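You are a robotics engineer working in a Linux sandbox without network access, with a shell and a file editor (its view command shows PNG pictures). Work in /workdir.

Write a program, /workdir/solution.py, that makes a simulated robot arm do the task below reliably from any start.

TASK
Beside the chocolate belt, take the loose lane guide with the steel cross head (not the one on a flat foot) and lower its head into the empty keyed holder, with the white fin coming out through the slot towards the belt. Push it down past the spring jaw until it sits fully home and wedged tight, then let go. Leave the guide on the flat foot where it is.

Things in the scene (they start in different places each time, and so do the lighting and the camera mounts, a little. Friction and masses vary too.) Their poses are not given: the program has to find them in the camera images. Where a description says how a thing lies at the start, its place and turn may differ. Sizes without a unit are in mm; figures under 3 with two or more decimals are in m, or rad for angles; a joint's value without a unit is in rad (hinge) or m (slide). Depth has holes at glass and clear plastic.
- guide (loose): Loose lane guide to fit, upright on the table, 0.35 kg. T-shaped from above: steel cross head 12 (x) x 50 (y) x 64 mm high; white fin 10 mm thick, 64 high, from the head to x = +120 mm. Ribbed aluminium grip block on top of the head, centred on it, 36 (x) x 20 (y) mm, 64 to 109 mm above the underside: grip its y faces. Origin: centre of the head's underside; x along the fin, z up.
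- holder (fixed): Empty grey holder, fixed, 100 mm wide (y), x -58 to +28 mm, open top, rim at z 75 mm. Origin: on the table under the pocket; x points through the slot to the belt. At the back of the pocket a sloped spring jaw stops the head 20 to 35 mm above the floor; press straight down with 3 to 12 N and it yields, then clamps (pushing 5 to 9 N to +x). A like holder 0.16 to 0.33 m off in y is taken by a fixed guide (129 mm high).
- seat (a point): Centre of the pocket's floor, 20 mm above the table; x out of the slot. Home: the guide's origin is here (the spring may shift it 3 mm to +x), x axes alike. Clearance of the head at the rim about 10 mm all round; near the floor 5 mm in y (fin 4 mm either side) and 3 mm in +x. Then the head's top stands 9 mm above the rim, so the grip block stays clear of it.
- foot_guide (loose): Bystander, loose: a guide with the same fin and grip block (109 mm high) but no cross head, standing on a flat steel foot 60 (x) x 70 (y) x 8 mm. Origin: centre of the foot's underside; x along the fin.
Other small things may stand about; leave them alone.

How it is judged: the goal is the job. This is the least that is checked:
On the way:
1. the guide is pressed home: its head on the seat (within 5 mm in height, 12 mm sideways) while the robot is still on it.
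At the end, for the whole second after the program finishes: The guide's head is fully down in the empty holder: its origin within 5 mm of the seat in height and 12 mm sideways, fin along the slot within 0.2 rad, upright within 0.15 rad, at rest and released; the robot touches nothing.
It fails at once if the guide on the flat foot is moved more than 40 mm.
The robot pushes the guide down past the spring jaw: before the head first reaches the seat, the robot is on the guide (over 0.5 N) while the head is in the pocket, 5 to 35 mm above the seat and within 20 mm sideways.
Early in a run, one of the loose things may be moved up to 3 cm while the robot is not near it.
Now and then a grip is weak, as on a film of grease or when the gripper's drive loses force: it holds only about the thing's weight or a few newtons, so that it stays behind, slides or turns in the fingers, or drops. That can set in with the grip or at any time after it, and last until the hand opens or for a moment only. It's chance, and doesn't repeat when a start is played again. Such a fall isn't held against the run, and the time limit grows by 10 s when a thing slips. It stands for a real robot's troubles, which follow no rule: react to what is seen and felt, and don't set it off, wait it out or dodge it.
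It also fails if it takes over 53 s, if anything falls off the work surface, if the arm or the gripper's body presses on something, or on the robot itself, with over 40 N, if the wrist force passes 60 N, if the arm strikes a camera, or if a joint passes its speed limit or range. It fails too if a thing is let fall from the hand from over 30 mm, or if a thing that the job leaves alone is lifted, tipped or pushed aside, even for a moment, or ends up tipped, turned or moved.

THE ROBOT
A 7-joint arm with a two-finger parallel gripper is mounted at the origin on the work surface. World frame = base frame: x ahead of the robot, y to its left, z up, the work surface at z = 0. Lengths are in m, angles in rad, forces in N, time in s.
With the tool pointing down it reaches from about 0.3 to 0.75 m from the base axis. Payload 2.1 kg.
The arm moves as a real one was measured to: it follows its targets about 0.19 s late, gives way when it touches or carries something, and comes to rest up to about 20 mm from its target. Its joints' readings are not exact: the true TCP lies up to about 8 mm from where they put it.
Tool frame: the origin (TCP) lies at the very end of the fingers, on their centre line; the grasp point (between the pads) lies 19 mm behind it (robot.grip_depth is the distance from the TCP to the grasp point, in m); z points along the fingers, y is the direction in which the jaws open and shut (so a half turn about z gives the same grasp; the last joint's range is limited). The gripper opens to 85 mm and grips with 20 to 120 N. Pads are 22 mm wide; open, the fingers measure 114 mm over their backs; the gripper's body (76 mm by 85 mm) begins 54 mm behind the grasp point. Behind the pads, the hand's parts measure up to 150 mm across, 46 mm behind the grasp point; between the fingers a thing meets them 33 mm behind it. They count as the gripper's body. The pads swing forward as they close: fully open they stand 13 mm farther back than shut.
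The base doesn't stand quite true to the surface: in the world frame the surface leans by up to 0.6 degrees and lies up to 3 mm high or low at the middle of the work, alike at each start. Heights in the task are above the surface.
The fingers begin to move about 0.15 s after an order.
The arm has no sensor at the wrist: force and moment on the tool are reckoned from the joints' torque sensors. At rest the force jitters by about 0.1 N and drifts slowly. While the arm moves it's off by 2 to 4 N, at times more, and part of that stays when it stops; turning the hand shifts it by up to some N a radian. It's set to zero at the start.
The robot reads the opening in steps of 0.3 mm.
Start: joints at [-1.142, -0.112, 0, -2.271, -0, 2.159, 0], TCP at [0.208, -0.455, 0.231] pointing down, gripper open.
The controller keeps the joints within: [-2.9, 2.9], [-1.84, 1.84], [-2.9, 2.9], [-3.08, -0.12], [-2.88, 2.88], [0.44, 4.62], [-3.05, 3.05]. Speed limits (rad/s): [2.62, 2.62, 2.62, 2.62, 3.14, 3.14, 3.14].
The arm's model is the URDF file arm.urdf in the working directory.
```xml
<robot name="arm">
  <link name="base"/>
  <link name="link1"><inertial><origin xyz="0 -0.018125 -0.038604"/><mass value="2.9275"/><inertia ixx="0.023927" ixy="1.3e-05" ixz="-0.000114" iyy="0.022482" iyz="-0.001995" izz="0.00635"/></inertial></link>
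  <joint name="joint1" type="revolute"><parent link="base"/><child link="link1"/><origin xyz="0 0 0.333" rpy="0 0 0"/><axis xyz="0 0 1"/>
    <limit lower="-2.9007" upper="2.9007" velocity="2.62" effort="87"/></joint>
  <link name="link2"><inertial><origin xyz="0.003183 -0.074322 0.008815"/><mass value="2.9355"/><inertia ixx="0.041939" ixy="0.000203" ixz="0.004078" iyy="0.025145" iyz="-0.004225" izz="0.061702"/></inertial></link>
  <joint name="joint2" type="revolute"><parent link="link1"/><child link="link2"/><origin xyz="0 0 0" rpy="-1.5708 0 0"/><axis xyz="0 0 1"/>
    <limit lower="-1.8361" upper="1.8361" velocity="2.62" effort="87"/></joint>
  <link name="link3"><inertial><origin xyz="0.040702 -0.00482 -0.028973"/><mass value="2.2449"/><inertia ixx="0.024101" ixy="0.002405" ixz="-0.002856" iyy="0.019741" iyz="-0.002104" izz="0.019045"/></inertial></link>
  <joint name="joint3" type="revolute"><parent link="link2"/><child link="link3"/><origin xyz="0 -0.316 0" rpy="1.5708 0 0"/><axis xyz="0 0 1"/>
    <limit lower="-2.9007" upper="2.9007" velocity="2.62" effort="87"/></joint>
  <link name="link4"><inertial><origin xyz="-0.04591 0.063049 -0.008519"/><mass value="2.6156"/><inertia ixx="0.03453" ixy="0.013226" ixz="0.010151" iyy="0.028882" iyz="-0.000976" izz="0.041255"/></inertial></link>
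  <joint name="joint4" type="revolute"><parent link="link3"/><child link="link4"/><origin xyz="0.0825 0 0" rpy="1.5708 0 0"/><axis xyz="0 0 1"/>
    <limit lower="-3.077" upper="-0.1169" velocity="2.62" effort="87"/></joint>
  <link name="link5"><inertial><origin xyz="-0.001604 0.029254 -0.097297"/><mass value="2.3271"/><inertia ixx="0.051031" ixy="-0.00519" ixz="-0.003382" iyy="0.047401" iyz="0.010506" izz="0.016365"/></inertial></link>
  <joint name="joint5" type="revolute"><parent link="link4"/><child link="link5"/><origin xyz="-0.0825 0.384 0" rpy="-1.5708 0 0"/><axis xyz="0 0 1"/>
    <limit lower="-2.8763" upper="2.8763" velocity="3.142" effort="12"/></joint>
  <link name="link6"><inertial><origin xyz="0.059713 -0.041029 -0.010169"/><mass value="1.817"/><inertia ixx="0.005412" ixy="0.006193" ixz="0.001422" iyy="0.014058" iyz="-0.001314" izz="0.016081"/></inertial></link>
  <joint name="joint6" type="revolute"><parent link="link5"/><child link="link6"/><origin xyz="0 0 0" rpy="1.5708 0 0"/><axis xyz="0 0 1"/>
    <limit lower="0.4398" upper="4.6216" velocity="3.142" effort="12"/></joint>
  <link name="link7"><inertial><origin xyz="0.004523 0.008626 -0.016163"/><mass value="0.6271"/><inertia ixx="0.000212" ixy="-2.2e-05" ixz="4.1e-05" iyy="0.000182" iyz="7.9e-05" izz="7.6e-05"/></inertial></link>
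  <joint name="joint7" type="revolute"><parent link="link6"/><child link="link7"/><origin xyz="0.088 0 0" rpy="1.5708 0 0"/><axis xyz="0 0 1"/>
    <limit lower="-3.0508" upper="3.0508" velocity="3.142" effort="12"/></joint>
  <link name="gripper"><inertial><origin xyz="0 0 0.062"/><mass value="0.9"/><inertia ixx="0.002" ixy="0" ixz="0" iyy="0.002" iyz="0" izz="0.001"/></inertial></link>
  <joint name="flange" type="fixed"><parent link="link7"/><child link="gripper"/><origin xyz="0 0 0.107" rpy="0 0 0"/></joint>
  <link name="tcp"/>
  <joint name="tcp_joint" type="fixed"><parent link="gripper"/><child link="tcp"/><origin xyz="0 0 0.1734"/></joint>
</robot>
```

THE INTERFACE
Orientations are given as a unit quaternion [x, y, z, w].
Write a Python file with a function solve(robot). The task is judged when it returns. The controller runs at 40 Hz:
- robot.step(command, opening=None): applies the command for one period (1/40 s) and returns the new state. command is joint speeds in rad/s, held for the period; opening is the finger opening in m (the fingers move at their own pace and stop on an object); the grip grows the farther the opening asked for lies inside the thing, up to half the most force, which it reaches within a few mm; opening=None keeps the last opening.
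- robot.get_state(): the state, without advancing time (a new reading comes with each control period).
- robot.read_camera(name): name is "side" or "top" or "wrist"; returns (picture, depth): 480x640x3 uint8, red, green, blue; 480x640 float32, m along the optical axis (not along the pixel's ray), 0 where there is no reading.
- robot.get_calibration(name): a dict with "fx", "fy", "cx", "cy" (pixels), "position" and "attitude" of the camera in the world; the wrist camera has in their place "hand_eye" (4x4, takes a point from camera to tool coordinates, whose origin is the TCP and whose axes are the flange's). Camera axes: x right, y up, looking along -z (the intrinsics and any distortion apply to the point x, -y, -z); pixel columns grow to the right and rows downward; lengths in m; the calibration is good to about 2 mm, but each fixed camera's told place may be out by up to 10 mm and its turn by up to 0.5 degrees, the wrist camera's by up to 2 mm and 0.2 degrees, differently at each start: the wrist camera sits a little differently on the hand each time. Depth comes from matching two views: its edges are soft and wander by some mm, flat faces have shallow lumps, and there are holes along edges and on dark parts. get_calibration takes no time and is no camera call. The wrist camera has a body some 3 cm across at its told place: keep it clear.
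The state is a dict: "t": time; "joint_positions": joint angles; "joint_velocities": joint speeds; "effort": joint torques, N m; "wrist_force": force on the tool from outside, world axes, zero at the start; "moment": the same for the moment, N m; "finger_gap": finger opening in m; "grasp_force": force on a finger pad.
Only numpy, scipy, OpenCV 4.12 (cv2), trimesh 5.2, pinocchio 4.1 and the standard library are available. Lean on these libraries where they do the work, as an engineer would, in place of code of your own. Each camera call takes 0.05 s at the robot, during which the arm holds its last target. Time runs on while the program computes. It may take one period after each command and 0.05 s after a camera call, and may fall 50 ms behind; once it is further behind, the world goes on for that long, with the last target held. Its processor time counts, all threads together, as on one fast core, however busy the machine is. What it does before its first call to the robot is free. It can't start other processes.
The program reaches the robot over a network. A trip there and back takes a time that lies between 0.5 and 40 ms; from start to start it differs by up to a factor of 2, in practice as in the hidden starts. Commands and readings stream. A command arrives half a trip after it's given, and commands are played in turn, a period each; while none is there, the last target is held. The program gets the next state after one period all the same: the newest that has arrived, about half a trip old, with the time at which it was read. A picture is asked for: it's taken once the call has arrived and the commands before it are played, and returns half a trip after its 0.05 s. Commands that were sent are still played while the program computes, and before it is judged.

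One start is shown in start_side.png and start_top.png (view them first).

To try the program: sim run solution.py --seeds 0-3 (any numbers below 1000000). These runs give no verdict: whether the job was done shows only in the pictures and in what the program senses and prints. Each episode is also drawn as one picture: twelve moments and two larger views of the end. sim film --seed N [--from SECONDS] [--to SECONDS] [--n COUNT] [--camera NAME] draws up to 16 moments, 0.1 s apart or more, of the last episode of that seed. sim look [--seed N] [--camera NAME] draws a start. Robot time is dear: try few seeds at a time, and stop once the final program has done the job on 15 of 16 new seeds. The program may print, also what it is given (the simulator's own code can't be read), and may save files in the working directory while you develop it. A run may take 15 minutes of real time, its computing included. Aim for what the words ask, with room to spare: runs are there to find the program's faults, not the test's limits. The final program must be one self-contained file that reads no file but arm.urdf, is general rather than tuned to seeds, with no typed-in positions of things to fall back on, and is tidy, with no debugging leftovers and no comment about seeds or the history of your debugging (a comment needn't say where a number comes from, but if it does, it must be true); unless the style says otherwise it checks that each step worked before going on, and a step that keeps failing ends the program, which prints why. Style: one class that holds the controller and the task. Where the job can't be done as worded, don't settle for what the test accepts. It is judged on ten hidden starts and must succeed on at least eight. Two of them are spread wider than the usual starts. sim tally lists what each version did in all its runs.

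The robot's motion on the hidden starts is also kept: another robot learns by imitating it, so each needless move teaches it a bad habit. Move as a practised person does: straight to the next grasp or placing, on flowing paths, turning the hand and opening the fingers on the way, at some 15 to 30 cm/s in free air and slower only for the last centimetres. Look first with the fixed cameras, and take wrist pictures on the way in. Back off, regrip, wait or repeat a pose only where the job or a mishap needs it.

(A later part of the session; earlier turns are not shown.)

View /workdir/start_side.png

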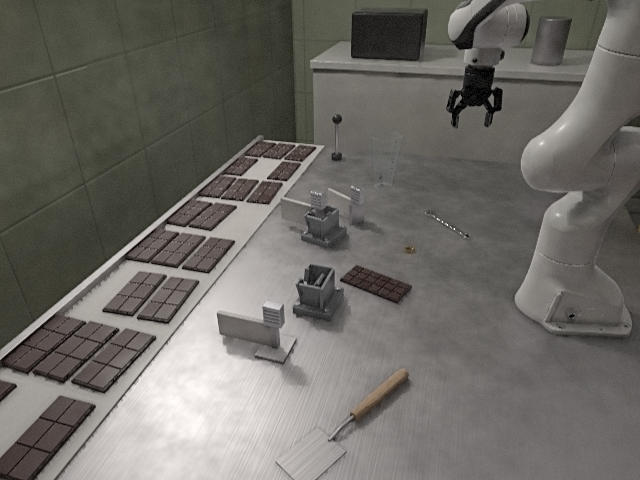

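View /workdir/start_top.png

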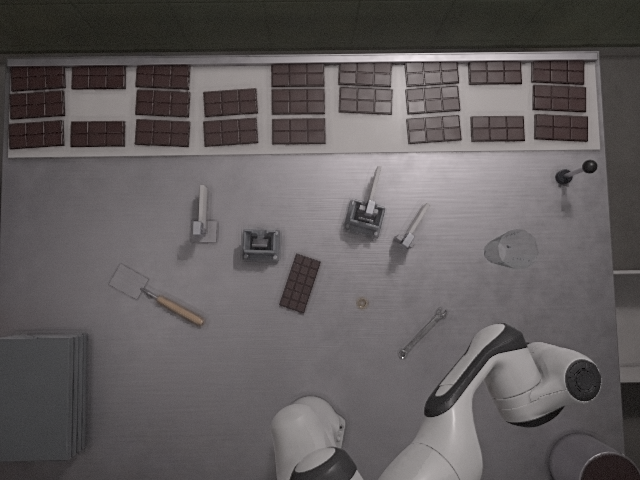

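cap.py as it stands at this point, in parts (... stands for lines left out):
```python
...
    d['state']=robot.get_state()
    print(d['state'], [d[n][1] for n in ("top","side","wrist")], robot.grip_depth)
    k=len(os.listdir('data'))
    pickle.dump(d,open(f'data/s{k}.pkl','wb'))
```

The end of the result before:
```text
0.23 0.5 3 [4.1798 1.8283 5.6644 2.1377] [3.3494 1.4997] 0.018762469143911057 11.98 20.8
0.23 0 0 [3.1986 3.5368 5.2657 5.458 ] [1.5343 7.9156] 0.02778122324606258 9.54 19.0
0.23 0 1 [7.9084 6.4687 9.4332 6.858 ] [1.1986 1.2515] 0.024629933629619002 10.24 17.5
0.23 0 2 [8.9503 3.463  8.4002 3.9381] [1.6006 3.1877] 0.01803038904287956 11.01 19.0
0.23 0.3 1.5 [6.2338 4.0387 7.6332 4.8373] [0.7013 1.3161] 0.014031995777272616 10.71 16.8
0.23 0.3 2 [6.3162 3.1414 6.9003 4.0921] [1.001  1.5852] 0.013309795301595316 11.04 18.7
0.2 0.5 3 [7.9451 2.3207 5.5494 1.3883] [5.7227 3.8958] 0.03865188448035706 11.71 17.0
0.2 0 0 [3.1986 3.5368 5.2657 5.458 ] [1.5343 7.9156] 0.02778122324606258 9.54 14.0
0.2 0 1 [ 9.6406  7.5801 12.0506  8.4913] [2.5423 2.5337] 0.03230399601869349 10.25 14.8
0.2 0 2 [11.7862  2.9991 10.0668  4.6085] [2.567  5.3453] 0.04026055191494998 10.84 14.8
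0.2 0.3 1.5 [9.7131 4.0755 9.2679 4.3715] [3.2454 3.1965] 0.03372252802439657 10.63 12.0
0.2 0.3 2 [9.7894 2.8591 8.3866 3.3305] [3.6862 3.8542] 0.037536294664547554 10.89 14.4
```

```bash
cd /workdir; cat > solution.py <<'E'
"""Fit the cross-head lane guide into the empty keyed holder.

The top camera gives the layout; wrist pictures taken on the way refine each goal.
Parts are located by fitting distance fields of their shapes to depth points.
Motion is a sum of smooth, overlapping strokes, so corrections blend into the path.
"""
import itertools

import cv2
import numpy as np
import pinocchio as pin
from scipy import ndimage
from scipy.optimize import least_squares
from scipy.spatial import ConvexHull, cKDTree
from scipy.spatial.transform import Rotation

DT = 1 / 40
CAMERA_TIME = 0.05
JOINT_LOW = np.array([-2.9, -1.84, -2.9, -3.08, -2.88, 0.44, -3.05]) + 0.03
JOINT_HIGH = np.array([2.9, 1.84, 2.9, -0.12, 2.88, 4.62, 3.05]) - 0.03
JOINT_SPEED = 0.8 * np.array([2.62, 2.62, 2.62, 2.62, 3.14, 3.14, 3.14])

# The arm's response, fitted to logged motions: springs and dampers at the joints and the flange.
JOINT_STIFFNESS = np.diag([33.0, 21.0, 69.0, 14.0, 25.0, 18.0, 18.0])
JOINT_DAMPING = np.diag([5.1, 4.8, 12.9, 3.8, 2.1, 2.3, 2.5])
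FLANGE_STIFFNESS = np.diag([340.0] * 3 + [14.0] * 3)
FLANGE_DAMPING = np.diag([38.0] * 3 + [2.4] * 3)
JOINT_FRICTION = np.array([0.9, 1.0, 0.5, 0.7, 0.7, 0.4, 0.75])
DELAY = 0.06
TRIM_GAIN = 1.5
TRIM_LIMIT = np.array([0.015, 0.015, 0.015, 0.06, 0.06, 0.08])

SPEED, SLOW_SPEED, ACCELERATION = 0.27, 0.09, 0.5
TURN_RADIUS = 0.18                     # path length that one radian of turn counts as

OPEN, SHUT, EMPTY_GAP = 0.056, 0.0, 0.012
FIRM_GRIP = 30.0
BLOCK_WIDTH, GUIDE_HEIGHT, GUIDE_WEIGHT = 0.020, 0.109, 3.4
GRIP_HEIGHT = 0.072                    # fingertips above the guide's underside
SEAT_HEIGHT, JAW_HEIGHT, RIM_HEIGHT = 0.020, 0.055, 0.075
SEAT_X = 0.001                         # between the pocket's centre and where the jaw clamps
CLEARANCE, SIDE_MARGIN = 0.028, 0.045
GLASS_HEIGHT = 0.18                    # assumed for whatever leaves a hole in the depth
PRESS_FORCES = (17.0, 28.0)
TOUCH_FORCE, BUMP_FORCE = 6.0, 14.0
ATTEMPTS = 4

DOWN = np.diag([1.0, -1.0, -1.0, 1.0])
X, Y, Z, ROLL, PITCH, YAW = range(6)
UP = np.eye(6)[Z]
VOXEL = 0.001


class GuideFitter:
    """Controller and task. Poses are 4x4 matrices; tool goals are 6-vectors
    (position, tilt about world x and y, heading) so that strokes can be summed."""

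    def __init__(self, robot):
        self.arm = pin.buildModelFromUrdf("arm.urdf")
        self.arm_data = self.arm.createData()
        self.tcp, self.flange = self.arm.getFrameId("tcp"), self.arm.getFrameId("gripper")
        self.guide_shape = self.distance_field(self.guide_solids())
        self.holder_shape = self.distance_field(self.holder_solids())
        self.rng = np.random.default_rng(0)

        self.robot = robot
        self.calibration = {n: robot.get_calibration(n) for n in ("top", "side", "wrist")}
        self.state = robot.get_state()
        self.joint_goal = np.array(self.state["joint_positions"])
        self.joint_target = self.joint_goal.copy()
        self.tool = self.forward(self.joint_goal)
        self.origin = self.to_vector(self.tool, 0.0)
        self.strokes = []
        self.clock = self.state["t"]
        self.trim, self.trim_axes = np.zeros(6), np.ones(6, bool)
        self.push = self.push_goal = 0.0           # downward force asked of the arm
        self.vertical_force = self.force_zero = 0.0
        self.opening = OPEN

        self.table_height = 0.0
        self.guide = self.holder = self.obstacles = None
        self.other_guides, self.other_blocks, self.resting_places = [], [], []
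        self.held = self.gripped = None            # the guide in the tool frame: now, and when gripped

    # ---------------------------------------------------------------- geometry

    @staticmethod
    def frame(x=0.0, y=0.0, z=0.0, roll=0.0, pitch=0.0, yaw=0.0):
        return pin.SE3(pin.rpy.rpyToMatrix(roll, pitch, yaw), np.array([x, y, z], float)).homogeneous

    @staticmethod
    def frames(x=(0.0,), y=(0.0,), z=(0.0,), roll=(0.0,), pitch=(0.0,), yaw=(0.0,)):
        """All combinations of the given shifts and turns, as a stack of poses."""
        turns = Rotation.from_euler("xyz", list(itertools.product(roll, pitch, yaw))).as_matrix()
        shifts = np.array(list(itertools.product(x, y, z)))
        stack = np.tile(np.eye(4), (len(shifts), len(turns), 1, 1))
        stack[..., :3, :3], stack[..., :3, 3] = turns, shifts[:, None]
        return stack.reshape(-1, 4, 4)

    @staticmethod
    def local(pose, points):
        return (points - pose[:3, 3]) @ pose[:3, :3]

    @staticmethod
    def placed(pose, points):
        return points @ pose[:3, :3].T + pose[:3, 3]

    @staticmethod
    def relative(base, pose):
        """x, y, z, roll, pitch and yaw of a pose as seen from another."""
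        offset = np.linalg.inv(base) @ pose
        return np.r_[offset[:3, 3], pin.rpy.matrixToRpy(offset[:3, :3].copy())]

    def on_table(self, table, pose):
        x, y, _, _, _, yaw = self.relative(table, pose)
        return table @ self.frame(x, y, yaw=yaw)

    @staticmethod
    def tilt_to(axis):
        """The shortest rotation that takes +z to the axis."""
        return pin.Quaternion.FromTwoVectors(np.array([0.0, 0.0, 1.0]), np.array(axis)).matrix()

    def to_vector(self, tool, near_heading):
        tilt = self.tilt_to(-tool[:3, 2])
        ahead = tilt.T @ tool[:3, 0]
        turn = (np.arctan2(ahead[1], ahead[0]) - near_heading + np.pi) % (2 * np.pi) - np.pi
        return np.r_[tool[:3, 3], pin.log3(tilt)[:2], near_heading + turn]

    def to_pose(self, vector):
        pose = self.frame(*vector[:3], yaw=vector[YAW]) @ DOWN
        pose[:3, :3] = pin.exp3(np.r_[vector[3:5], 0.0]) @ pose[:3, :3]
        return pose

    # ------------------------------------------------------------------ shapes

    @staticmethod
    def box(xs, ys, zs):
        return np.array(list(itertools.product(xs, ys, zs)), float)

    def guide_solids(self):
        """Head, fin and grip block, as corners of convex solids in mm."""
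        return [self.box((-6, 6), (-25, 25), (0, 64)),
                self.box((0, 120), (-5, 5), (0, 64)),
                self.box((-18, 18), (-10, 10), (64, 109))]

    def holder_solids(self):
        """Base, back wall, jaw and flared walls in mm, as measured in wrist depth pictures."""
        box = self.box
        solids = [box((-58, 28), (-50, 50), (0, 20)),
                  box((-38.5, -32.5), (-40, 40), (20, 72)),
                  np.array([(x, y, z) for x, z in ((-23, 67), (-19, 70), (-0.5, 43), (-5, 40))
                            for y in (-20, 20)]),
                  box((-5, 0), (-20, 20), (22, 42))]
        side = [box((-33, 12), (30, 37), (20, 47)),
                np.r_[box((-33, 12), (30, 35.5), (47,)), box((-33, 12), (36.5, 41.5), (75,))],
                box((9, 16), (9, 38), (20, 45)),
                np.r_[box((9, 14.5), (18, 40), (45,)), box((15.5, 20.5), (18, 40), (75,))],
                np.r_[box((12, 22), (9, 15), (45,)), box((12, 22), (16.5, 22.5), (75,))]]
        return solids + side + [corners * (1, -1, 1) for corners in side]

    @staticmethod
    def distance_field(solids):
        """Signed distance to a union of convex solids: (grid, centre of its first voxel)."""
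        corners = np.vstack(solids)
        low, high = np.floor(corners.min(0)) - 24.5, corners.max(0) + 25
        centres = np.stack(np.meshgrid(*map(np.arange, low, high), indexing="ij"), -1)
        inside = np.zeros(centres.shape[:3], bool)
        for solid in solids:
            part = tuple(map(slice, (solid.min(0) - low).astype(int), (solid.max(0) - low + 2).astype(int)))
            faces = ConvexHull(solid).equations
            inside[part] |= (centres[part] @ faces[:, :3].T + faces[:, 3] <= 1e-6).all(-1)
        field = np.where(inside, 0.5 - ndimage.distance_transform_edt(inside),
                         ndimage.distance_transform_edt(~inside) - 0.5)
        return field * VOXEL, low * VOXEL

    def distance(self, shape, pose, points):
        field, low = shape
        index = (self.local(pose, points) - low) / VOXEL
        return ndimage.map_coordinates(field, index.T, order=1, mode="nearest")

    @staticmethod
    def sample(points, count):
        return points[::len(points) // count + 1]

    def search(self, shape, points, poses, tolerance=0.005):
        """Of a stack of poses, the one that explains the points best."""
        field, low = shape
        inside = (self.sample(points, 200) - poses[:, None, :3, 3]) @ poses[:, :3, :3]
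        index = np.rint((inside - low) / VOXEL).astype(int)
        gaps = field.ravel()[np.ravel_multi_index(index.T, field.shape, mode="clip")]
        return poses[np.minimum(gaps ** 2, tolerance ** 2).sum(0).argmin()]

    def refine(self, shape, points, pose, axes):
        """Fit the pose along the given axes of its own frame: (pose, points on the shape)."""
        near = self.sample(points[self.distance(shape, pose, points) < 0.008], 500)
        if len(near) < 20:
            return pose, near[:0]

        def moved(values):
            change = np.zeros(6)
            change[axes] = values
            return pose @ self.frame(*change * ([0.001] * 3 + [0.02] * 3))

        fit = least_squares(lambda v: self.distance(shape, moved(v), near) / 0.0015,
                            np.zeros(len(axes)), loss="cauchy", ftol=1e-3, max_nfev=12)
        result = moved(fit.x)
        return result, points[np.abs(self.distance(shape, result, points)) < 0.003]

    # ----------------------------------------------------------------- cameras

    def unproject(self, name, rows, columns, depth):
        c = self.calibration[name]
        rays = np.c_[(columns - c["cx"]) / c["fx"], (c["cy"] - rows) / c["fy"], -np.ones(len(rows))]
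        return rays * depth[:, None]

    def fixed_camera_pose(self, name):
        c = self.calibration[name]
        return pin.SE3(Rotation.from_quat(c["attitude"]).as_matrix(), np.array(c["position"])).homogeneous

    def table_frame(self, points):
        """A frame on the table plane, close to the world frame."""
        low = self.sample(points[np.abs(points[:, Z]) < 0.04], 1500)
        if len(low) < 50:
            raise RuntimeError("the table is not in view")
        rows = np.c_[low[:, :2], np.ones(len(low))]
        triples = self.rng.integers(len(low), size=(60, 3))
        planes = (np.linalg.pinv(rows[triples]) @ low[triples, Z, None])[..., 0]
        plane = planes[(np.abs(rows @ planes.T - low[:, Z, None]) < 0.002).sum(0).argmax()]
        for _ in range(3):
            flat = np.abs(rows @ plane - low[:, Z]) < 0.004
            plane = np.linalg.lstsq(rows[flat], low[flat, Z], rcond=None)[0]
        return pin.SE3(self.tilt_to([-plane[0], -plane[1], 1.0]), np.array([0, 0, plane[2]])).homogeneous

    def fixed_points(self, name, depth):
        """Points of a fixed camera's depth picture within reach, with z as height above the table."""
        rows, columns = np.nonzero(depth)
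        points = self.placed(self.fixed_camera_pose(name), self.unproject(name, rows, columns, depth[rows, columns]))
        points = points[(points[:, X] > 0.2) & (np.hypot(points[:, X], points[:, Y]) < 0.9)]
        points[:, Z] = self.local(self.table_frame(points), points)[:, Z]
        return points[(points[:, Z] > 0.006) & (points[:, Z] < 0.25)]

    def wrist_view(self):
        """Take a picture without stopping: table frame, points above it, and the tool's pose then."""
        for _ in range(2):
            self.tick(lead=0.7 * CAMERA_TIME)      # the target runs ahead to bridge the hold
        before = self.state
        depth = self.robot.read_camera("wrist")[1]
        self.read_state(self.robot.get_state())
        share = 1 - CAMERA_TIME / max(self.state["t"] - before["t"], CAMERA_TIME)
        tool = self.forward((1 - share) * before["joint_positions"] + share * self.state["joint_positions"])

        kernel = np.ones((3, 3), np.uint8)
        step = cv2.dilate(depth, kernel) - cv2.erode(np.where(depth > 0, depth, np.float32(9)), kernel)
        rows, columns = 2 * np.array(np.nonzero(((depth > 0) & (step < 0.035 * depth))[::2, ::2]))
        points = self.placed(np.array(self.calibration["wrist"]["hand_eye"]),
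                             self.unproject("wrist", rows, columns, depth[rows, columns]))
        x, y, z = np.abs(points[:, X]), np.abs(points[:, Y]), points[:, Z]
        fingers = (z < 0.004) & (x < 0.025) & (y > before["finger_gap"] / 2 - 0.003) & (y < 0.08)
        points = self.placed(tool, points[~fingers & (z > -0.047)])
        table = self.table_frame(points)
        self.table_height = self.on_table(table, tool)[Z, 3]
        return table, points[self.local(table, points)[:, Z] > 0.012], tool

    # -------------------------------------------------------------- perception

    @staticmethod
    def block_tops(level):
        """Small raised patches, the size of a grip block: (centre of the top, number of points)."""
        tall = level[(level[:, Z] > GUIDE_HEIGHT - 0.015) & (level[:, Z] < 0.22)]
        if not len(tall):
            return []
        cells = tuple(((tall[:, :2] - tall[:, :2].min(0)) / 0.006).astype(int).T)
        grid = np.zeros(np.max(cells, axis=1) + 1, bool)
        grid[cells] = True
        labels = ndimage.label(grid, np.ones((3, 3)))[0][cells]
        tops = []
        for label in np.nonzero(np.bincount(labels) >= 30)[0]:
            patch = tall[labels == label]
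            top = patch[patch[:, Z] > np.percentile(patch[:, Z], 97) - 0.014]
            if np.ptp(top[:, :2], axis=0).max() < 0.06:
                tops.append((np.r_[top[:, :2].mean(0), np.median(top[:, Z])], len(top)))
        return tops

    def fit_guide(self, table, points, top, count):
        """Fit a guide under a block top: its pose and how much cross head it shows, or None."""
        level = self.local(table, points) - top
        around = points[(np.linalg.norm(level[:, :2], axis=1) < 0.14) & (level[:, Z] > -0.085)]
        headings = np.linspace(-np.pi, np.pi, 72, endpoint=False)
        standing = table @ self.frame(*top[:2]) @ self.frames(yaw=headings)
        if abs(top[Z] - GUIDE_HEIGHT) < 0.005:
            pose, axes = self.search(self.guide_shape, around, standing), [X, Y, YAW]
        else:
            leaning = self.frames(roll=(-0.3, -0.15, 0, 0.15, 0.3), pitch=np.arange(-0.4, 0.41, 0.1), yaw=headings)
            poses = table @ self.frame(*top) @ leaning @ self.frame(z=-GUIDE_HEIGHT)
            pose, axes = self.search(self.guide_shape, around, poses), list(range(6))
        for _ in range(2):
            pose, support = self.refine(self.guide_shape, around, pose, axes)
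        if (self.local(pose, support)[:, X] > 0.03).sum() < 15:
            return None
        x, y, z = self.local(pose, around).T
        wings = (np.abs(x) < 0.008) & (np.abs(np.abs(y) - 0.021) < 0.005) & (np.abs(z - 0.055) < 0.015)
        return pose, wings.sum() / count

    def find_empty_holder(self, points):
        rim = points[np.abs(points[:, Z] - 0.068) < 0.014, :2]
        tall = cKDTree(points[points[:, Z] > 0.095, :2])
        spots = rim[tall.query(rim)[0] > 0.05][::4]
        crowd = cKDTree(rim).query_ball_point(spots, 0.055, return_length=True)
        shifts = np.arange(-0.035, 0.036, 0.005)
        offsets = self.frames(x=shifts + 0.012, y=shifts, yaw=np.arange(-1.05, 1.06, 0.15))
        best, best_count = None, 0
        while len(spots) and crowd.max() > best_count / 2:
            spot = spots[crowd.argmax()]
            around = points[(np.linalg.norm(points[:, :2] - spot, axis=1) < 0.085) & (points[:, Z] > 0.045)]
            pose = self.search(self.holder_shape, around, self.frame(*spot) @ offsets)
            pose, support = self.refine(self.holder_shape, around, pose, [X, Y, YAW])
            if (len(support) > best_count and tall.query(pose[:2, 3])[0] > 0.035
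                    and (np.ptp(self.local(pose, support)[:, :2], axis=0) > (0.045, 0.07)).all()):
                best, best_count = pose, len(support)
            others = np.linalg.norm(spots - spot, axis=1) > 0.07
            spots, crowd = spots[others], crowd[others]
        return best

    def map_obstacles(self, depth):
        """Tops of things on a 1 cm grid, with whatever could fill the holes in the top depth picture."""
        holes = cv2.morphologyEx((depth == 0).astype(np.uint8), cv2.MORPH_OPEN, np.ones((9, 9), np.uint8))
        rows, columns = 2 * np.array(np.nonzero(holes[::2, ::2]))
        camera = self.fixed_camera_pose("top")
        rays = self.unproject("top", rows, columns, np.ones(len(rows))) @ camera[:3, :3].T
        glass = camera[:3, 3] + rays * (GLASS_HEIGHT - camera[Z, 3]) / rays[:, Z, None]
        points = self.fixed_points("top", cv2.medianBlur(depth, 5))
        tops = np.vstack([points[self.distance(self.guide_shape, self.guide, points) > 0.02], glass])
        tops = tops[np.argsort(-tops[:, Z])]
        self.obstacles = tops[np.unique(np.rint(tops[:, :2] / 0.01) @ (1000, 1), return_index=True)[1]]

    def survey(self):
        for _ in range(ATTEMPTS):
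            depth = self.robot.read_camera("top")[1]
            points = self.fixed_points("top", depth)
            tops = self.block_tops(points)
            fits = [self.fit_guide(np.eye(4), points, np.r_[top[:2], GUIDE_HEIGHT], count)
                    for top, count in tops if abs(top[Z] - GUIDE_HEIGHT) < 0.009]
            guides = [pose for pose, _ in sorted(filter(None, fits), key=lambda fit: -fit[1])]
            self.holder = self.find_empty_holder(points)
            if guides and self.holder is not None:
                self.guide, self.other_guides = guides[0], guides[1:]
                self.other_blocks = [top for top, _ in tops if top[Z] > GUIDE_HEIGHT + 0.009]
                self.map_obstacles(depth)
                return
        raise RuntimeError("the top camera shows no " + ("empty holder" if guides else "loose guide"))

    def find_guide(self, table, points, radius):
        """Update the free guide's pose from points around its last one; False if no cross head shows."""
        for top, count in self.block_tops(self.local(table, points)):
            spot = self.placed(table, top)[:2]
            if (np.linalg.norm(spot - self.guide[:2, 3]) < radius
                    and all(np.linalg.norm(spot - block[:2]) > 0.045 for block in self.other_blocks)):
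                fit = self.fit_guide(table, points, top, count)
                if fit is not None and fit[1] > 0.06:
                    self.guide = fit[0]
                    return True
        return False

    def sight_guide(self, radius=0.09):
        table, points, _ = self.wrist_view()
        if np.linalg.norm(self.holder[:2, 3] - self.tool[:2, 3]) < 0.06 and self.find_holder(table, points):
            points = points[self.distance(self.holder_shape, self.holder, points) > 0.003]
        return self.find_guide(table, points, radius)

    def find_holder(self, table, points):
        """Update the holder's pose from wrist points; False if too little of it shows."""
        pose = self.on_table(table, self.holder)
        level = self.local(pose, points)
        near = (np.linalg.norm(level[:, :2], axis=1) < 0.1) & (level[:, Z] < RIM_HEIGHT + 0.004)
        shifts = np.arange(-0.036, 0.037, 0.004)
        pose = self.search(self.holder_shape, points[near & (level[:, Z] > 0.03)],
                           pose @ self.frames(x=shifts, y=shifts, yaw=(-0.1, 0, 0.1)), tolerance=0.004)
        pose, support = self.refine(self.holder_shape, points[near], pose, [X, Y, YAW])
        x, y, z = self.local(pose, support).T
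        back, sides = (z > 0.06) & (x < -0.03), (z > 0.06) & (x > -0.03) & (np.abs(y) > 0.03)
        if min(back.sum(), sides.sum()) < 60:
            return False
        self.holder = pose
        return True

    def sight_held(self):
        """Update the guide's pose in the hand: the table frame and the other points, or None."""
        table, points, tool = self.wrist_view()
        last = tool @ self.held
        level = self.local(last, points)
        around = points[(np.abs(level[:, Y]) < 0.027) & (np.abs(level[:, X]) < 0.06) & (level[:, Z] > 0.0)]
        around = around[self.distance(self.holder_shape, self.holder, around) > 0.004]
        pose, support = self.refine(self.guide_shape, around, last, [X, Z, PITCH])
        if len(support) < 0.85 * len(around):
            pads = self.frame(z=GRIP_HEIGHT + self.robot.grip_depth)
            slips = self.frames(x=np.arange(-0.012, 0.013, 0.004), z=np.arange(-0.032, 0.013, 0.004),
                                pitch=np.arange(-0.6, 0.61, 0.1))
            pose = self.search(self.guide_shape, around, last @ pads @ slips @ np.linalg.inv(pads))
            pose, support = self.refine(self.guide_shape, around, pose, [X, Z, PITCH])
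        if len(support) < 100:
            return None
        self.held, self.guide = np.linalg.inv(tool) @ pose, pose
        return table, points[self.distance(self.guide_shape, pose, points) > 0.004]

    def sight_pocket(self):
        """Update the held guide and the holder from one picture."""
        view = self.sight_held()
        return view is not None and self.find_holder(*view)

    # -------------------------------------------------------------- controller

    def forward(self, joints):
        pin.framesForwardKinematics(self.arm, self.arm_data, joints)
        return self.arm_data.oMf[self.tcp].homogeneous.copy()

    def jacobian(self, joints, frame):
        return pin.computeFrameJacobian(self.arm, self.arm_data, joints, frame, pin.LOCAL_WORLD_ALIGNED)

    def inverse(self, vector, joints, posture=np.zeros(7)):
        """Joints for a tool vector, near the given ones, with a posture change where it costs nothing."""
        pose = self.to_pose(vector)
        for share in (1.0, 0.0, 0.0):
            now, jacobian = self.forward(joints), self.jacobian(joints, self.tcp)
            error = np.r_[pose[:3, 3] - now[:3, 3], pin.log3(pose[:3, :3] @ now[:3, :3].T)]
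            error -= jacobian @ posture * share
            joints = joints + share * posture + jacobian.T @ np.linalg.solve(
                jacobian @ jacobian.T + 1e-4 * np.eye(6), error)
        return joints

    def read_state(self, state):
        self.state = state
        self.tool = self.forward(state["joint_positions"])
        self.vertical_force += 0.4 * (state["wrist_force"][Z] - self.vertical_force)

    def tick(self, lead=0.0):
        """One control period: set the target off the path by what the arm's springs need to follow it."""
        self.clock += np.clip(self.state["t"] + DT + lead - self.clock, 0.5 * DT, 1.75 * DT)
        self.trim = np.clip(self.trim + TRIM_GAIN * DT * self.trim_axes * self.path_error(), -TRIM_LIMIT, TRIM_LIMIT)
        self.push += np.clip(self.push_goal - self.push, -80 * DT, 50 * DT)

        posture = np.zeros(7)                      # the elbow swings out only to spare the last joint
        posture[2] = -0.02 * self.joint_goal[2]
        posture[6] = 0.5 * (np.clip(self.joint_goal[6], -2.8, 2.8) - self.joint_goal[6])
        joints = self.joint_goal = self.inverse(self.reference(self.clock) + self.trim, self.joint_goal, posture)
        span = 3 * DT
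        before, after = (self.inverse(self.reference(self.clock + s) + self.trim, joints) for s in (-span, span))
        speed, acceleration = (after - before) / (2 * span), (after - 2 * joints + before) / span ** 2

        flange = self.jacobian(joints, self.flange)
        torque = (pin.crba(self.arm, self.arm_data, joints) @ acceleration
                  + (JOINT_DAMPING + flange.T @ FLANGE_DAMPING @ flange) @ speed
                  + JOINT_FRICTION * np.tanh(speed / 0.03) - flange[Z] * self.push)
        target = joints + np.linalg.solve(JOINT_STIFFNESS + flange.T @ FLANGE_STIFFNESS @ flange, torque)
        rates = (np.clip(target, JOINT_LOW, JOINT_HIGH) - self.joint_target) / DT
        rates = np.clip(rates, -JOINT_SPEED, JOINT_SPEED)
        self.joint_target += rates * DT
        self.read_state(self.robot.step(rates, opening=self.opening))

    def path_error(self):
        expected = self.reference(self.state["t"] - DELAY)
        return expected - self.to_vector(self.tool, expected[YAW])

    def load(self):
        """Upward force on the hand since it was last zeroed."""
        return self.vertical_force - self.force_zero

    # ----------------------------------------------------------------- strokes

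    @staticmethod
    def timing(change, speed=SPEED):
        """Ramp time and duration of a stroke."""
        length = max(np.linalg.norm(change[:3]), TURN_RADIUS * np.linalg.norm(change[3:]))
        ramp = max(min(speed / ACCELERATION, np.sqrt(length / ACCELERATION)), 0.25)
        return ramp, ramp + max(length / speed, ramp)

    @staticmethod
    def progress(time, ramp, duration):
        """Share of a stroke done: its speed rises and falls along half cosines."""
        def ramped(t):
            rising = np.minimum(np.maximum(t, 0), ramp)
            return (rising - ramp / np.pi * np.sin(np.pi * rising / ramp)) / 2 + np.maximum(t - ramp, 0)
        return (ramped(time) - ramped(time - duration + ramp)) / (duration - ramp)

    def reference(self, clock):
        return self.origin + sum(change * self.progress(clock - start, ramp, duration)
                                 for change, start, ramp, duration in self.strokes)

    def goal(self):
        return self.origin + sum(stroke[0] for stroke in self.strokes)

    def miss(self):
        return self.goal() - self.to_vector(self.tool, self.reference(self.clock)[YAW])

    def time_left(self):
        return max([start + duration - self.clock for _, start, _, duration in self.strokes] + [0.0])

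    def stroke(self, change, speed=SPEED, delay=0.0, timing=None):
        if self.time_left() == 0:
            self.clock = max(self.clock, self.state["t"])
        self.strokes.append((change, self.clock + delay, *(timing or self.timing(change, speed))))

    def steer(self, pose, speed=SPEED):
        """Bend the current motion so that it ends at the pose; returns the sideways change."""
        change = self.to_vector(pose, self.goal()[YAW]) - self.goal()
        self.stroke(change, speed)
        return np.linalg.norm(change[:2])

    def halt(self, time=0.3):
        """Replace all strokes by a short run-out from the present speed."""
        now = self.reference(self.clock)
        run_out = (now - self.reference(self.clock - DT)) / DT * time
        self.origin = now - run_out / 2
        self.strokes = [(run_out, self.clock - time, time, 2 * time)]

    def follow(self, done, patience=1.0):
        """Move on until done() holds; False if the guide is lost or the strokes ran out long ago."""
        deadline = self.clock + self.time_left() + patience
        while not done():
            if self.clock > deadline or self.lost():
                return False
            self.tick()
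        return True

    def finish(self, early=0.0):
        return self.follow(lambda: self.time_left() <= early)

    def transfer(self, pose, outline, depth):
        """Rise, cross and descend in one arc that keeps the outline (points in the tool frame, reaching
        the given depth below the fingertips) above the obstacles. Returns the tool poses over bare table."""
        start = self.goal()
        end = self.to_vector(pose, np.arctan2(pose[Y, 3], pose[X, 3]))
        across = (end - start) * (1 - UP)
        ramp, duration = self.timing(across)
        times = np.arange(0, duration + 0.05, 0.05)
        route = [self.to_pose(start + share * across) for share in self.progress(times, ramp, duration)]
        obstacles = cKDTree(self.obstacles[:, :2])
        heights = np.array([self.obstacles[list(itertools.chain(*obstacles.query_ball_point(
            self.placed(tool, outline)[:, :2], SIDE_MARGIN))), Z].max(initial=0.0) for tool in route])
        needed = self.table_height + heights + depth + CLEARANCE
        summit = max(needed.max(), start[Z], end[Z])
        rise, fall = UP * (summit - start[Z]), UP * (end[Z] - summit)

        def clear(level, change, elapsed, timing):
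            return (level + change[Z] * self.progress(elapsed, *timing) > needed - CLEARANCE / 3).all()

        def glide(begin):
            time = max(duration + 0.3 - begin, self.timing(fall)[1])
            return (time / 2, time) if time > self.timing(fall)[1] else self.timing(fall)

        wait = next(w for w in np.arange(0, self.timing(rise)[1] + 0.1, 0.05)
                    if clear(start[Z], rise, times + w, self.timing(rise)))
        begin = next((b for b in times[times > duration - 1.0] if clear(summit, fall, times - b, glide(b))),
                     duration - ramp / 3)
        self.stroke(rise)
        self.stroke(across, delay=wait)
        self.stroke(fall, delay=wait + begin, timing=glide(begin))
        return [tool for tool, height in zip(route, heights) if height == 0]

    # -------------------------------------------------------------------- task

    def lost(self):
        return self.held is not None and self.state["finger_gap"] < EMPTY_GAP

    def slipped(self, slide, turn):
        """Whether the guide has moved in the fingers by more than the given length or angle."""
        pads = self.frame(z=GRIP_HEIGHT + self.robot.grip_depth)
        shift = self.relative(self.gripped @ pads, self.held @ pads)
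        return np.linalg.norm(shift[:3]) > slide or abs(shift[PITCH]) > turn

    def weak(self):
        return self.state["grasp_force"] < FIRM_GRIP

    def seat_offset(self):
        return self.relative(self.holder @ self.frame(z=SEAT_HEIGHT), self.guide)

    def in_pocket(self):
        offset = np.abs(self.seat_offset())
        return (offset < (0.015, 0.012, JAW_HEIGHT + 0.008 - SEAT_HEIGHT, 0.2, 0.35, 0.3)).all()

    def is_home(self):
        return (np.abs(self.seat_offset()) < (0.008, 0.008, 0.003, 0.1, 0.1, 0.12)).all()

    def grip_pose(self, above=0.0):
        return self.guide @ self.frame(z=GRIP_HEIGHT + above) @ DOWN

    def pocket_pose(self, height):
        """The tool pose that holds the guide's underside at a height over the pocket."""
        return self.holder @ self.frame(SEAT_X, z=height) @ np.linalg.inv(self.held)

    def within(self, distance):
        miss = self.miss()
        return max(np.linalg.norm(miss[:2]), 0.08 * np.linalg.norm(miss[3:])) < distance

    def home_in(self, sight, pose, tolerance):
        """Correct the arriving motion from wrist pictures until the hand is coming into line with pose()."""
        misses = 0
        for _ in range(8):
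            if sight():
                change = self.steer(pose())
                if (change < 0.006 and self.within(0.025)
                        and np.linalg.norm(self.path_error()[:2]) < tolerance):
                    return True
            else:
                misses += 1
            if self.lost() or misses == 3:
                break
            earliest = self.clock + 0.1
            self.follow(lambda: self.clock > earliest and self.within(0.025), patience=0.4)
        return False

    def approach(self):
        """Bring the open fingers down around the grip block."""
        hover = GUIDE_HEIGHT + CLEARANCE + 0.01 - GRIP_HEIGHT
        self.transfer(self.grip_pose(hover), self.box((0,), (-0.03, 0.03), (0,)), 0.01)
        self.follow(lambda: self.within(0.11))
        if not self.home_in(self.sight_guide, lambda: self.grip_pose(hover), 0.008):
            return False
        self.steer(self.grip_pose(), 1.3 * SLOW_SPEED)
        self.follow(lambda: self.miss()[Z] > -0.055)
        self.force_zero = self.vertical_force
        self.follow(lambda: self.miss()[Z] > -0.045)
        if self.sight_guide():
            self.steer(self.grip_pose())
        arrived = self.follow(lambda: self.load() > BUMP_FORCE or self.miss()[Z] > -0.008 and self.within(0.005))
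        if arrived and self.load() <= BUMP_FORCE:
            return True
        self.halt(0.1)
        self.stroke(UP * (self.grip_pose(hover)[Z, 3] - self.goal()[Z]))
        self.finish()
        return False

    def grip(self):
        self.opening = SHUT
        self.follow(lambda: self.state["finger_gap"] < BLOCK_WIDTH + 0.004 and not self.weak(), patience=0.7)
        if abs(self.state["finger_gap"] - BLOCK_WIDTH) > 0.004 or self.weak():
            return False
        x, _, z, _, pitch, _ = self.relative(self.tool @ DOWN, self.guide)
        self.held = self.gripped = DOWN @ self.frame(x, 0, z, pitch=pitch)
        return True

    def carry_to(self, pose):
        outline = np.r_[self.box((0,), (-0.02, 0.02), (0,)), self.box((0.04, 0.08, 0.12), (0,), (0,))]
        self.push_goal = -GUIDE_WEIGHT
        return self.transfer(pose, outline, self.held[Z, 3])

    def carry(self):
        """Bring the guide over the pocket, watching the grip; False if it slips or can't be lined up."""
        hover = RIM_HEIGHT + CLEARANCE
        self.holder[Z, 3] = self.table_height
        if self.guide[Z, 3] < self.table_height + 0.005:
            self.resting_places = [self.guide]
        table = self.frame(z=self.table_height)
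        self.resting_places += [self.on_table(table, tool @ self.held) for tool in self.carry_to(self.pocket_pose(hover))]
        while not self.within(0.13):
            next_look = self.clock + 0.35
            self.follow(lambda: self.weak() or self.clock > next_look or self.within(0.13))
            if self.weak() or self.time_left() == 0:
                return False
            if not self.within(0.16) and (self.sight_held() is None or self.slipped(0.006, 0.08)):
                return False
        self.follow(lambda: self.within(0.1))
        return self.home_in(lambda: self.sight_pocket() and not self.slipped(0.022, 0.35),
                            lambda: self.pocket_pose(hover), 0.004)

    def press(self, force):
        """Lean on the guide until the hand stands still against the force."""
        self.trim_axes[Z] = False
        deadline, steady = self.clock + 2.0, 0
        while steady < 4 and self.clock < deadline and not self.lost():
            self.push_goal = min(self.push + 5 * DT * (1.2 * force - self.load()), force + 8)
            self.tick()
            speed = self.jacobian(self.state["joint_positions"], self.tcp)[Z] @ self.state["joint_velocities"]
            steady = steady + 1 if self.load() > 0.85 * force and abs(speed) < 0.005 else 0

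    def insert(self):
        """Lower the head into the pocket and push it past the jaw; True if it is seen home."""
        self.trim_axes[Z] = False
        self.force_zero = self.vertical_force
        seated = self.pocket_pose(SEAT_HEIGHT)
        self.steer(seated, SLOW_SPEED)

        def snagged():
            return self.load() > BUMP_FORCE and self.tool[Z, 3] - seated[Z, 3] > JAW_HEIGHT + 0.008 - SEAT_HEIGHT

        if not self.follow(lambda: snagged() or self.time_left() < 0.1) or snagged():
            return False
        self.trim_axes[:] = False
        for force in PRESS_FORCES:
            self.press(force)
            if self.sight_pocket() and self.is_home():
                return True
        return False

    def back_out(self):
        self.halt(0.1)
        self.push_goal, self.trim_axes[:] = -GUIDE_WEIGHT, True
        self.stroke(UP * (self.pocket_pose(RIM_HEIGHT + CLEARANCE)[Z, 3] - self.goal()[Z]))
        self.finish(early=0.2)

    def set_down(self):
        """Stand the guide on the nearest bare patch of table; False if it is lost first."""
        self.halt(0.2)
        if self.sight_held() is None:
            return False
        stop = self.to_pose(self.goal()) @ self.held
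        place = min(self.resting_places, key=lambda pose: np.linalg.norm(pose[:2, 3] - stop[:2, 3]))
        pose = place @ np.linalg.inv(self.held)
        if np.linalg.norm(place[:2, 3] - stop[:2, 3]) < 0.03:
            self.steer(pose)
        else:
            self.carry_to(pose)
        self.force_zero = self.vertical_force
        self.follow(lambda: self.time_left() < 0.1 or self.load() > BUMP_FORCE)
        self.halt(0.1)
        self.press(TOUCH_FORCE + GUIDE_WEIGHT)
        return not self.lost() and self.sight_held() is not None

    def release(self):
        """Take the load off, so that the arm doesn't lunge, and open the fingers."""
        self.origin[Z] -= self.path_error()[Z]
        self.held, self.opening, self.push_goal = None, OPEN, 0.0
        if not self.follow(lambda: self.state["finger_gap"] > OPEN - 0.02):
            raise RuntimeError("the fingers don't open")
        self.trim_axes[:] = True

    def withdraw(self):
        """Lift the fingers off the guide and see where it stands."""
        self.stroke(np.r_[-self.tool[:3, 2], 0, 0, 0] * (GUIDE_HEIGHT + CLEARANCE + 0.005 - GRIP_HEIGHT))
        self.finish(early=0.15)
        seen = self.sight_guide()
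        self.finish()
        return seen

    def recover(self):
        """Find the guide again after it has left the hand or the wrist camera's view."""
        if self.held is not None:
            self.guide = self.tool @ self.held
        self.halt()
        self.held, self.opening, self.push_goal, self.trim_axes[:] = None, OPEN, 0.0, True
        for height in (0.16, 0.28):
            self.stroke(UP * max(self.table_height + height - self.goal()[Z], 0))
            self.finish()
            self.follow(lambda: self.state["finger_gap"] > OPEN - 0.004)
            if self.sight_guide(radius=0.25):
                return
        for name in ("top", "side"):
            if self.find_guide(np.eye(4), self.fixed_points(name, self.robot.read_camera(name)[1]), 1.0):
                return
        raise RuntimeError("no upright guide with a cross head can be seen")

    def fit(self):
        """Take the gripped guide home; False if it has to be gripped afresh."""
        for _ in range(2):
            if not self.in_pocket() and not self.carry():
                return False
            if self.insert():
                return True
            if self.lost() or self.weak() or self.slipped(0.006, 0.08):
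                return False
            self.back_out()
            self.guide = self.to_pose(self.goal()) @ self.held
        return False

    def run(self):
        self.survey()
        around_block = False
        for _ in range(ATTEMPTS):
            if not around_block and not self.approach():
                trouble = "the fingers could not be brought around the guide"
                self.recover()
                continue
            around_block = False
            if not self.grip():
                trouble = "the fingers got no firm grip"
                self.release()
                around_block = self.sight_guide() and self.realign()
            elif self.fit():
                trouble = "the guide did not stay home"
                self.release()
                if self.withdraw() and self.is_home():
                    print("The guide is home and released.")
                    return
            else:
                trouble = "the guide slipped or would not go home"
                if not self.lost() and (self.in_pocket() or self.set_down()):
                    self.release()
                    around_block = self.realign()
            if not around_block:
                self.recover()
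        raise RuntimeError(f"gave up after {ATTEMPTS} tries; in the last, {trouble}")

    def realign(self):
        """Shift the open fingers for a fresh grip, if the block still stands between them."""
        offset = np.abs(self.relative(self.tool, self.grip_pose()))
        if (offset > (0.03, 0.01, 0.035, 0.1, 0.5, 0.3)).any():
            return False
        self.steer(self.grip_pose(), SLOW_SPEED)
        return self.finish(early=0.15)


def solve(robot):
    try:
        GuideFitter(robot).run()
    except RuntimeError as error:
        print("Stopped:", error)
E
python3 - <<'E'
s=open('tune.py').read()
s=s.replace("s.g.expected.copy()","s.g.reference(s.t-S.DELAY)").replace("g.proceed(g.time_left()-.25)","g.finish(.4)").replace("g.proceed(g.time_left()-.1)","g.finish(.3)").replace("g.proceed(g.time_left()+.3)","g.finish()").replace("g.proceed(.3)","[g.tick() for i in range(12)]").replace("r.load=-3.4;","r.load=-3.4;g.push_goal=-3.4;")
s=s[:s.index("if __name__")]+'''
if __name__=='__main__':
  for dl in (.04,.06,.08):
    for I in (0,1.5):
        S.DELAY,S.TRIM_GAIN=dl,I;print(dl,I,*ev(dl==.06 and I>0))
'''
open('tune.py','w').write(s)
s=open('harness.py').read()
s=s.replace("exp=g.expected.copy()","exp=g.reference(st['t']-DELAY)").replace("'sight_holder'","'find_holder'").replace("('pick','carry'","('approach','grip','realign','carry'").replace("s.vertical_force-s.force_zero","round(s.load(),1),round(s.push,1)").replace("s.relative(s.holder,s.guide)","s.seat_offset()")
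open('harness.py','w').write(s)
E
OMP_NUM_THREADS=1 python3 tune.py
cat > off2.py <<'E'
from off import *
for k in (0,1,3,2):
    d=pickle.load(open(f'data/s{k}.pkl','rb'));r=Fake({n:d[n][1] for n in('top','side','wrist')},d['state']);r.pic={n:d[n][0] for n in r.cal}
    g=S.GuideFitter(r);t=time.time();g.survey();print(time.time()-t,rel(g.guide),rel(g.holder),len(g.obstacles),g.other_blocks)
    im=np.zeros((100,180),np.uint8);o=g.obstacles;im[np.clip(99-(o[:,0]*100).round().astype(int),0,99),np.clip(90-(o[:,1]*100).round().astype(int),0,179)]=80+o[:,2]*900;cv2.imwrite(f'pics/o{k}.png',cv2.resize(im,None,fx=4,fy=4,interpolation=0))
    print(g.find_guide(np.eye(4),g.fixed_points('side',d['side'][0][1]),1),rel(g.guide))
I=[cv2.imread(f'pics/o{k}.png') for k in range(4)];cv2.imwrite('pics/o.png',np.vstack([np.hstack(I[:2]),np.hstack(I[2:])]))
d=pickle.load(open('data/r_7eb6.pkl','rb'));r=Fake(d['cal'],d['pics'][0][2]);r.pic['top']=d['pics'][0][1];g=S.GuideFitter(r);g.survey()
for n,im,a,b in d['pics'][1:]:
    r.pic[n]=im;r.st=b;t=time.time()
    if b['t']<4: print(g.sight_guide(),rel(g.guide),time.time()-t)
    elif b['t']<11:
        g.held=S.DOWN@g.frame(z=-.072);print(g.sight_pocket(),g.seat_offset(),time.time()-t)
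    else: print(g.sight_guide(),g.seat_offset(),time.time()-t)
E
OMP_NUM_THREADS=1 python3 off2.py
```

View /workdir/pics/p.png

View /workdir/pics/o.png

```text
0.04 0 [2.1303 3.9953 1.8855 1.7925] [0.4383 0.1637] 0.015848813902423778 8.09 6.6
0.04 1.5 [3.3224 2.498  2.1188 1.2322] [1.1882 1.6393] 0.025971595069976594 8.36 6.9
0.06 0 [2.1303 3.9953 1.8855 1.7925] [0.4383 0.1637] 0.015848813902423778 8.09 4.5
0.06 1.5 [4.0006 2.7442 3.2582 1.449 ] [1.2789 0.57  ] 0.01131564789368747 8.18 3.9
0.08 0 [2.1303 3.9953 1.8855 1.7925] [0.4383 0.1637] 0.015848813902423778 8.09 9.5
0.08 1.5 [6.2812 3.5189 5.0117 1.9148] [3.02   1.9341] 0.026221969236628784 8.07 7.5
0.08496475219726562 [ 0.5815 -0.2435  0.      0.      0.     -2.4679] [ 0.4759  0.0356  0.      0.      0.     -0.1206] 1815 [array([ 0.6069, -0.0756,  0.1237])]
True [ 0.5847 -0.2387  0.      0.      0.     -2.5614]
0.07393217086791992 [ 0.5884 -0.3367  0.      0.      0.     -2.3395] [ 0.5948 -0.0484  0.      0.     -0.      0.1598] 1809 [array([0.6103, 0.1335, 0.1256])]
True [ 0.5895 -0.3479 -0.0026 -0.0304  0.031  -2.3099]
0.06835579872131348 [ 0.5383  0.3851  0.      0.      0.     -2.8834] [ 0.6064 -0.1661  0.      0.      0.     -0.0131] 1813 [array([0.5745, 0.0636, 0.1267])]
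True [ 0.5446  0.394   0.      0.      0.     -3.0024]
0.07016110420227051 [ 0.5663  0.4229  0.      0.      0.     -0.4385] [ 0.5047  0.1539  0.      0.      0.     -0.1845] 1791 [array([ 0.5884, -0.0772,  0.1267])]
True [ 0.5591  0.4204  0.      0.      0.     -0.4175]
True [ 0.6033 -0.3569  0.0061  0.0166 -0.0124 -2.3403] 0.013900279998779297
True [ 0.5954 -0.3593  0.0005  0.0224 -0.0104 -2.3011] 0.01306605339050293
True [ 0.6182 -0.3644  0.0088  0.0206 -0.0102 -2.2898] 0.019773006439208984
True [ 0.6187 -0.3669  0.0059  0.0179 -0.0109 -2.293 ] 0.017592906951904297
False [-0.0276 -0.3184  0.0432  0.028  -0.0053 -2.4435] 0.011570453643798828
True [-0.0142 -0.0377  0.0573  0.0178  0.0301 -0.5039] 0.024399280548095703
True [-0.005   0.0059  0.0745  0.0144  0.0047 -0.1023] 0.02325749397277832
True [-0.0041  0.0015  0.0825 -0.0016 -0.0057  0.0015] 0.023290395736694336
True [-0.0055 -0.0025  0.0816 -0.0091 -0.0023  0.015 ] 0.023598194122314453
True [-0.0003  0.0012  0.0841 -0.0155 -0.0083  0.0168] 0.024582862854003906
True [ 0.002   0.0007 -0.     -0.002  -0.0011  0.0057] 0.024202585220336914
True [ 0.0019 -0.0002 -0.     -0.0051  0.0018  0.0084] 0.05495333671569824
```

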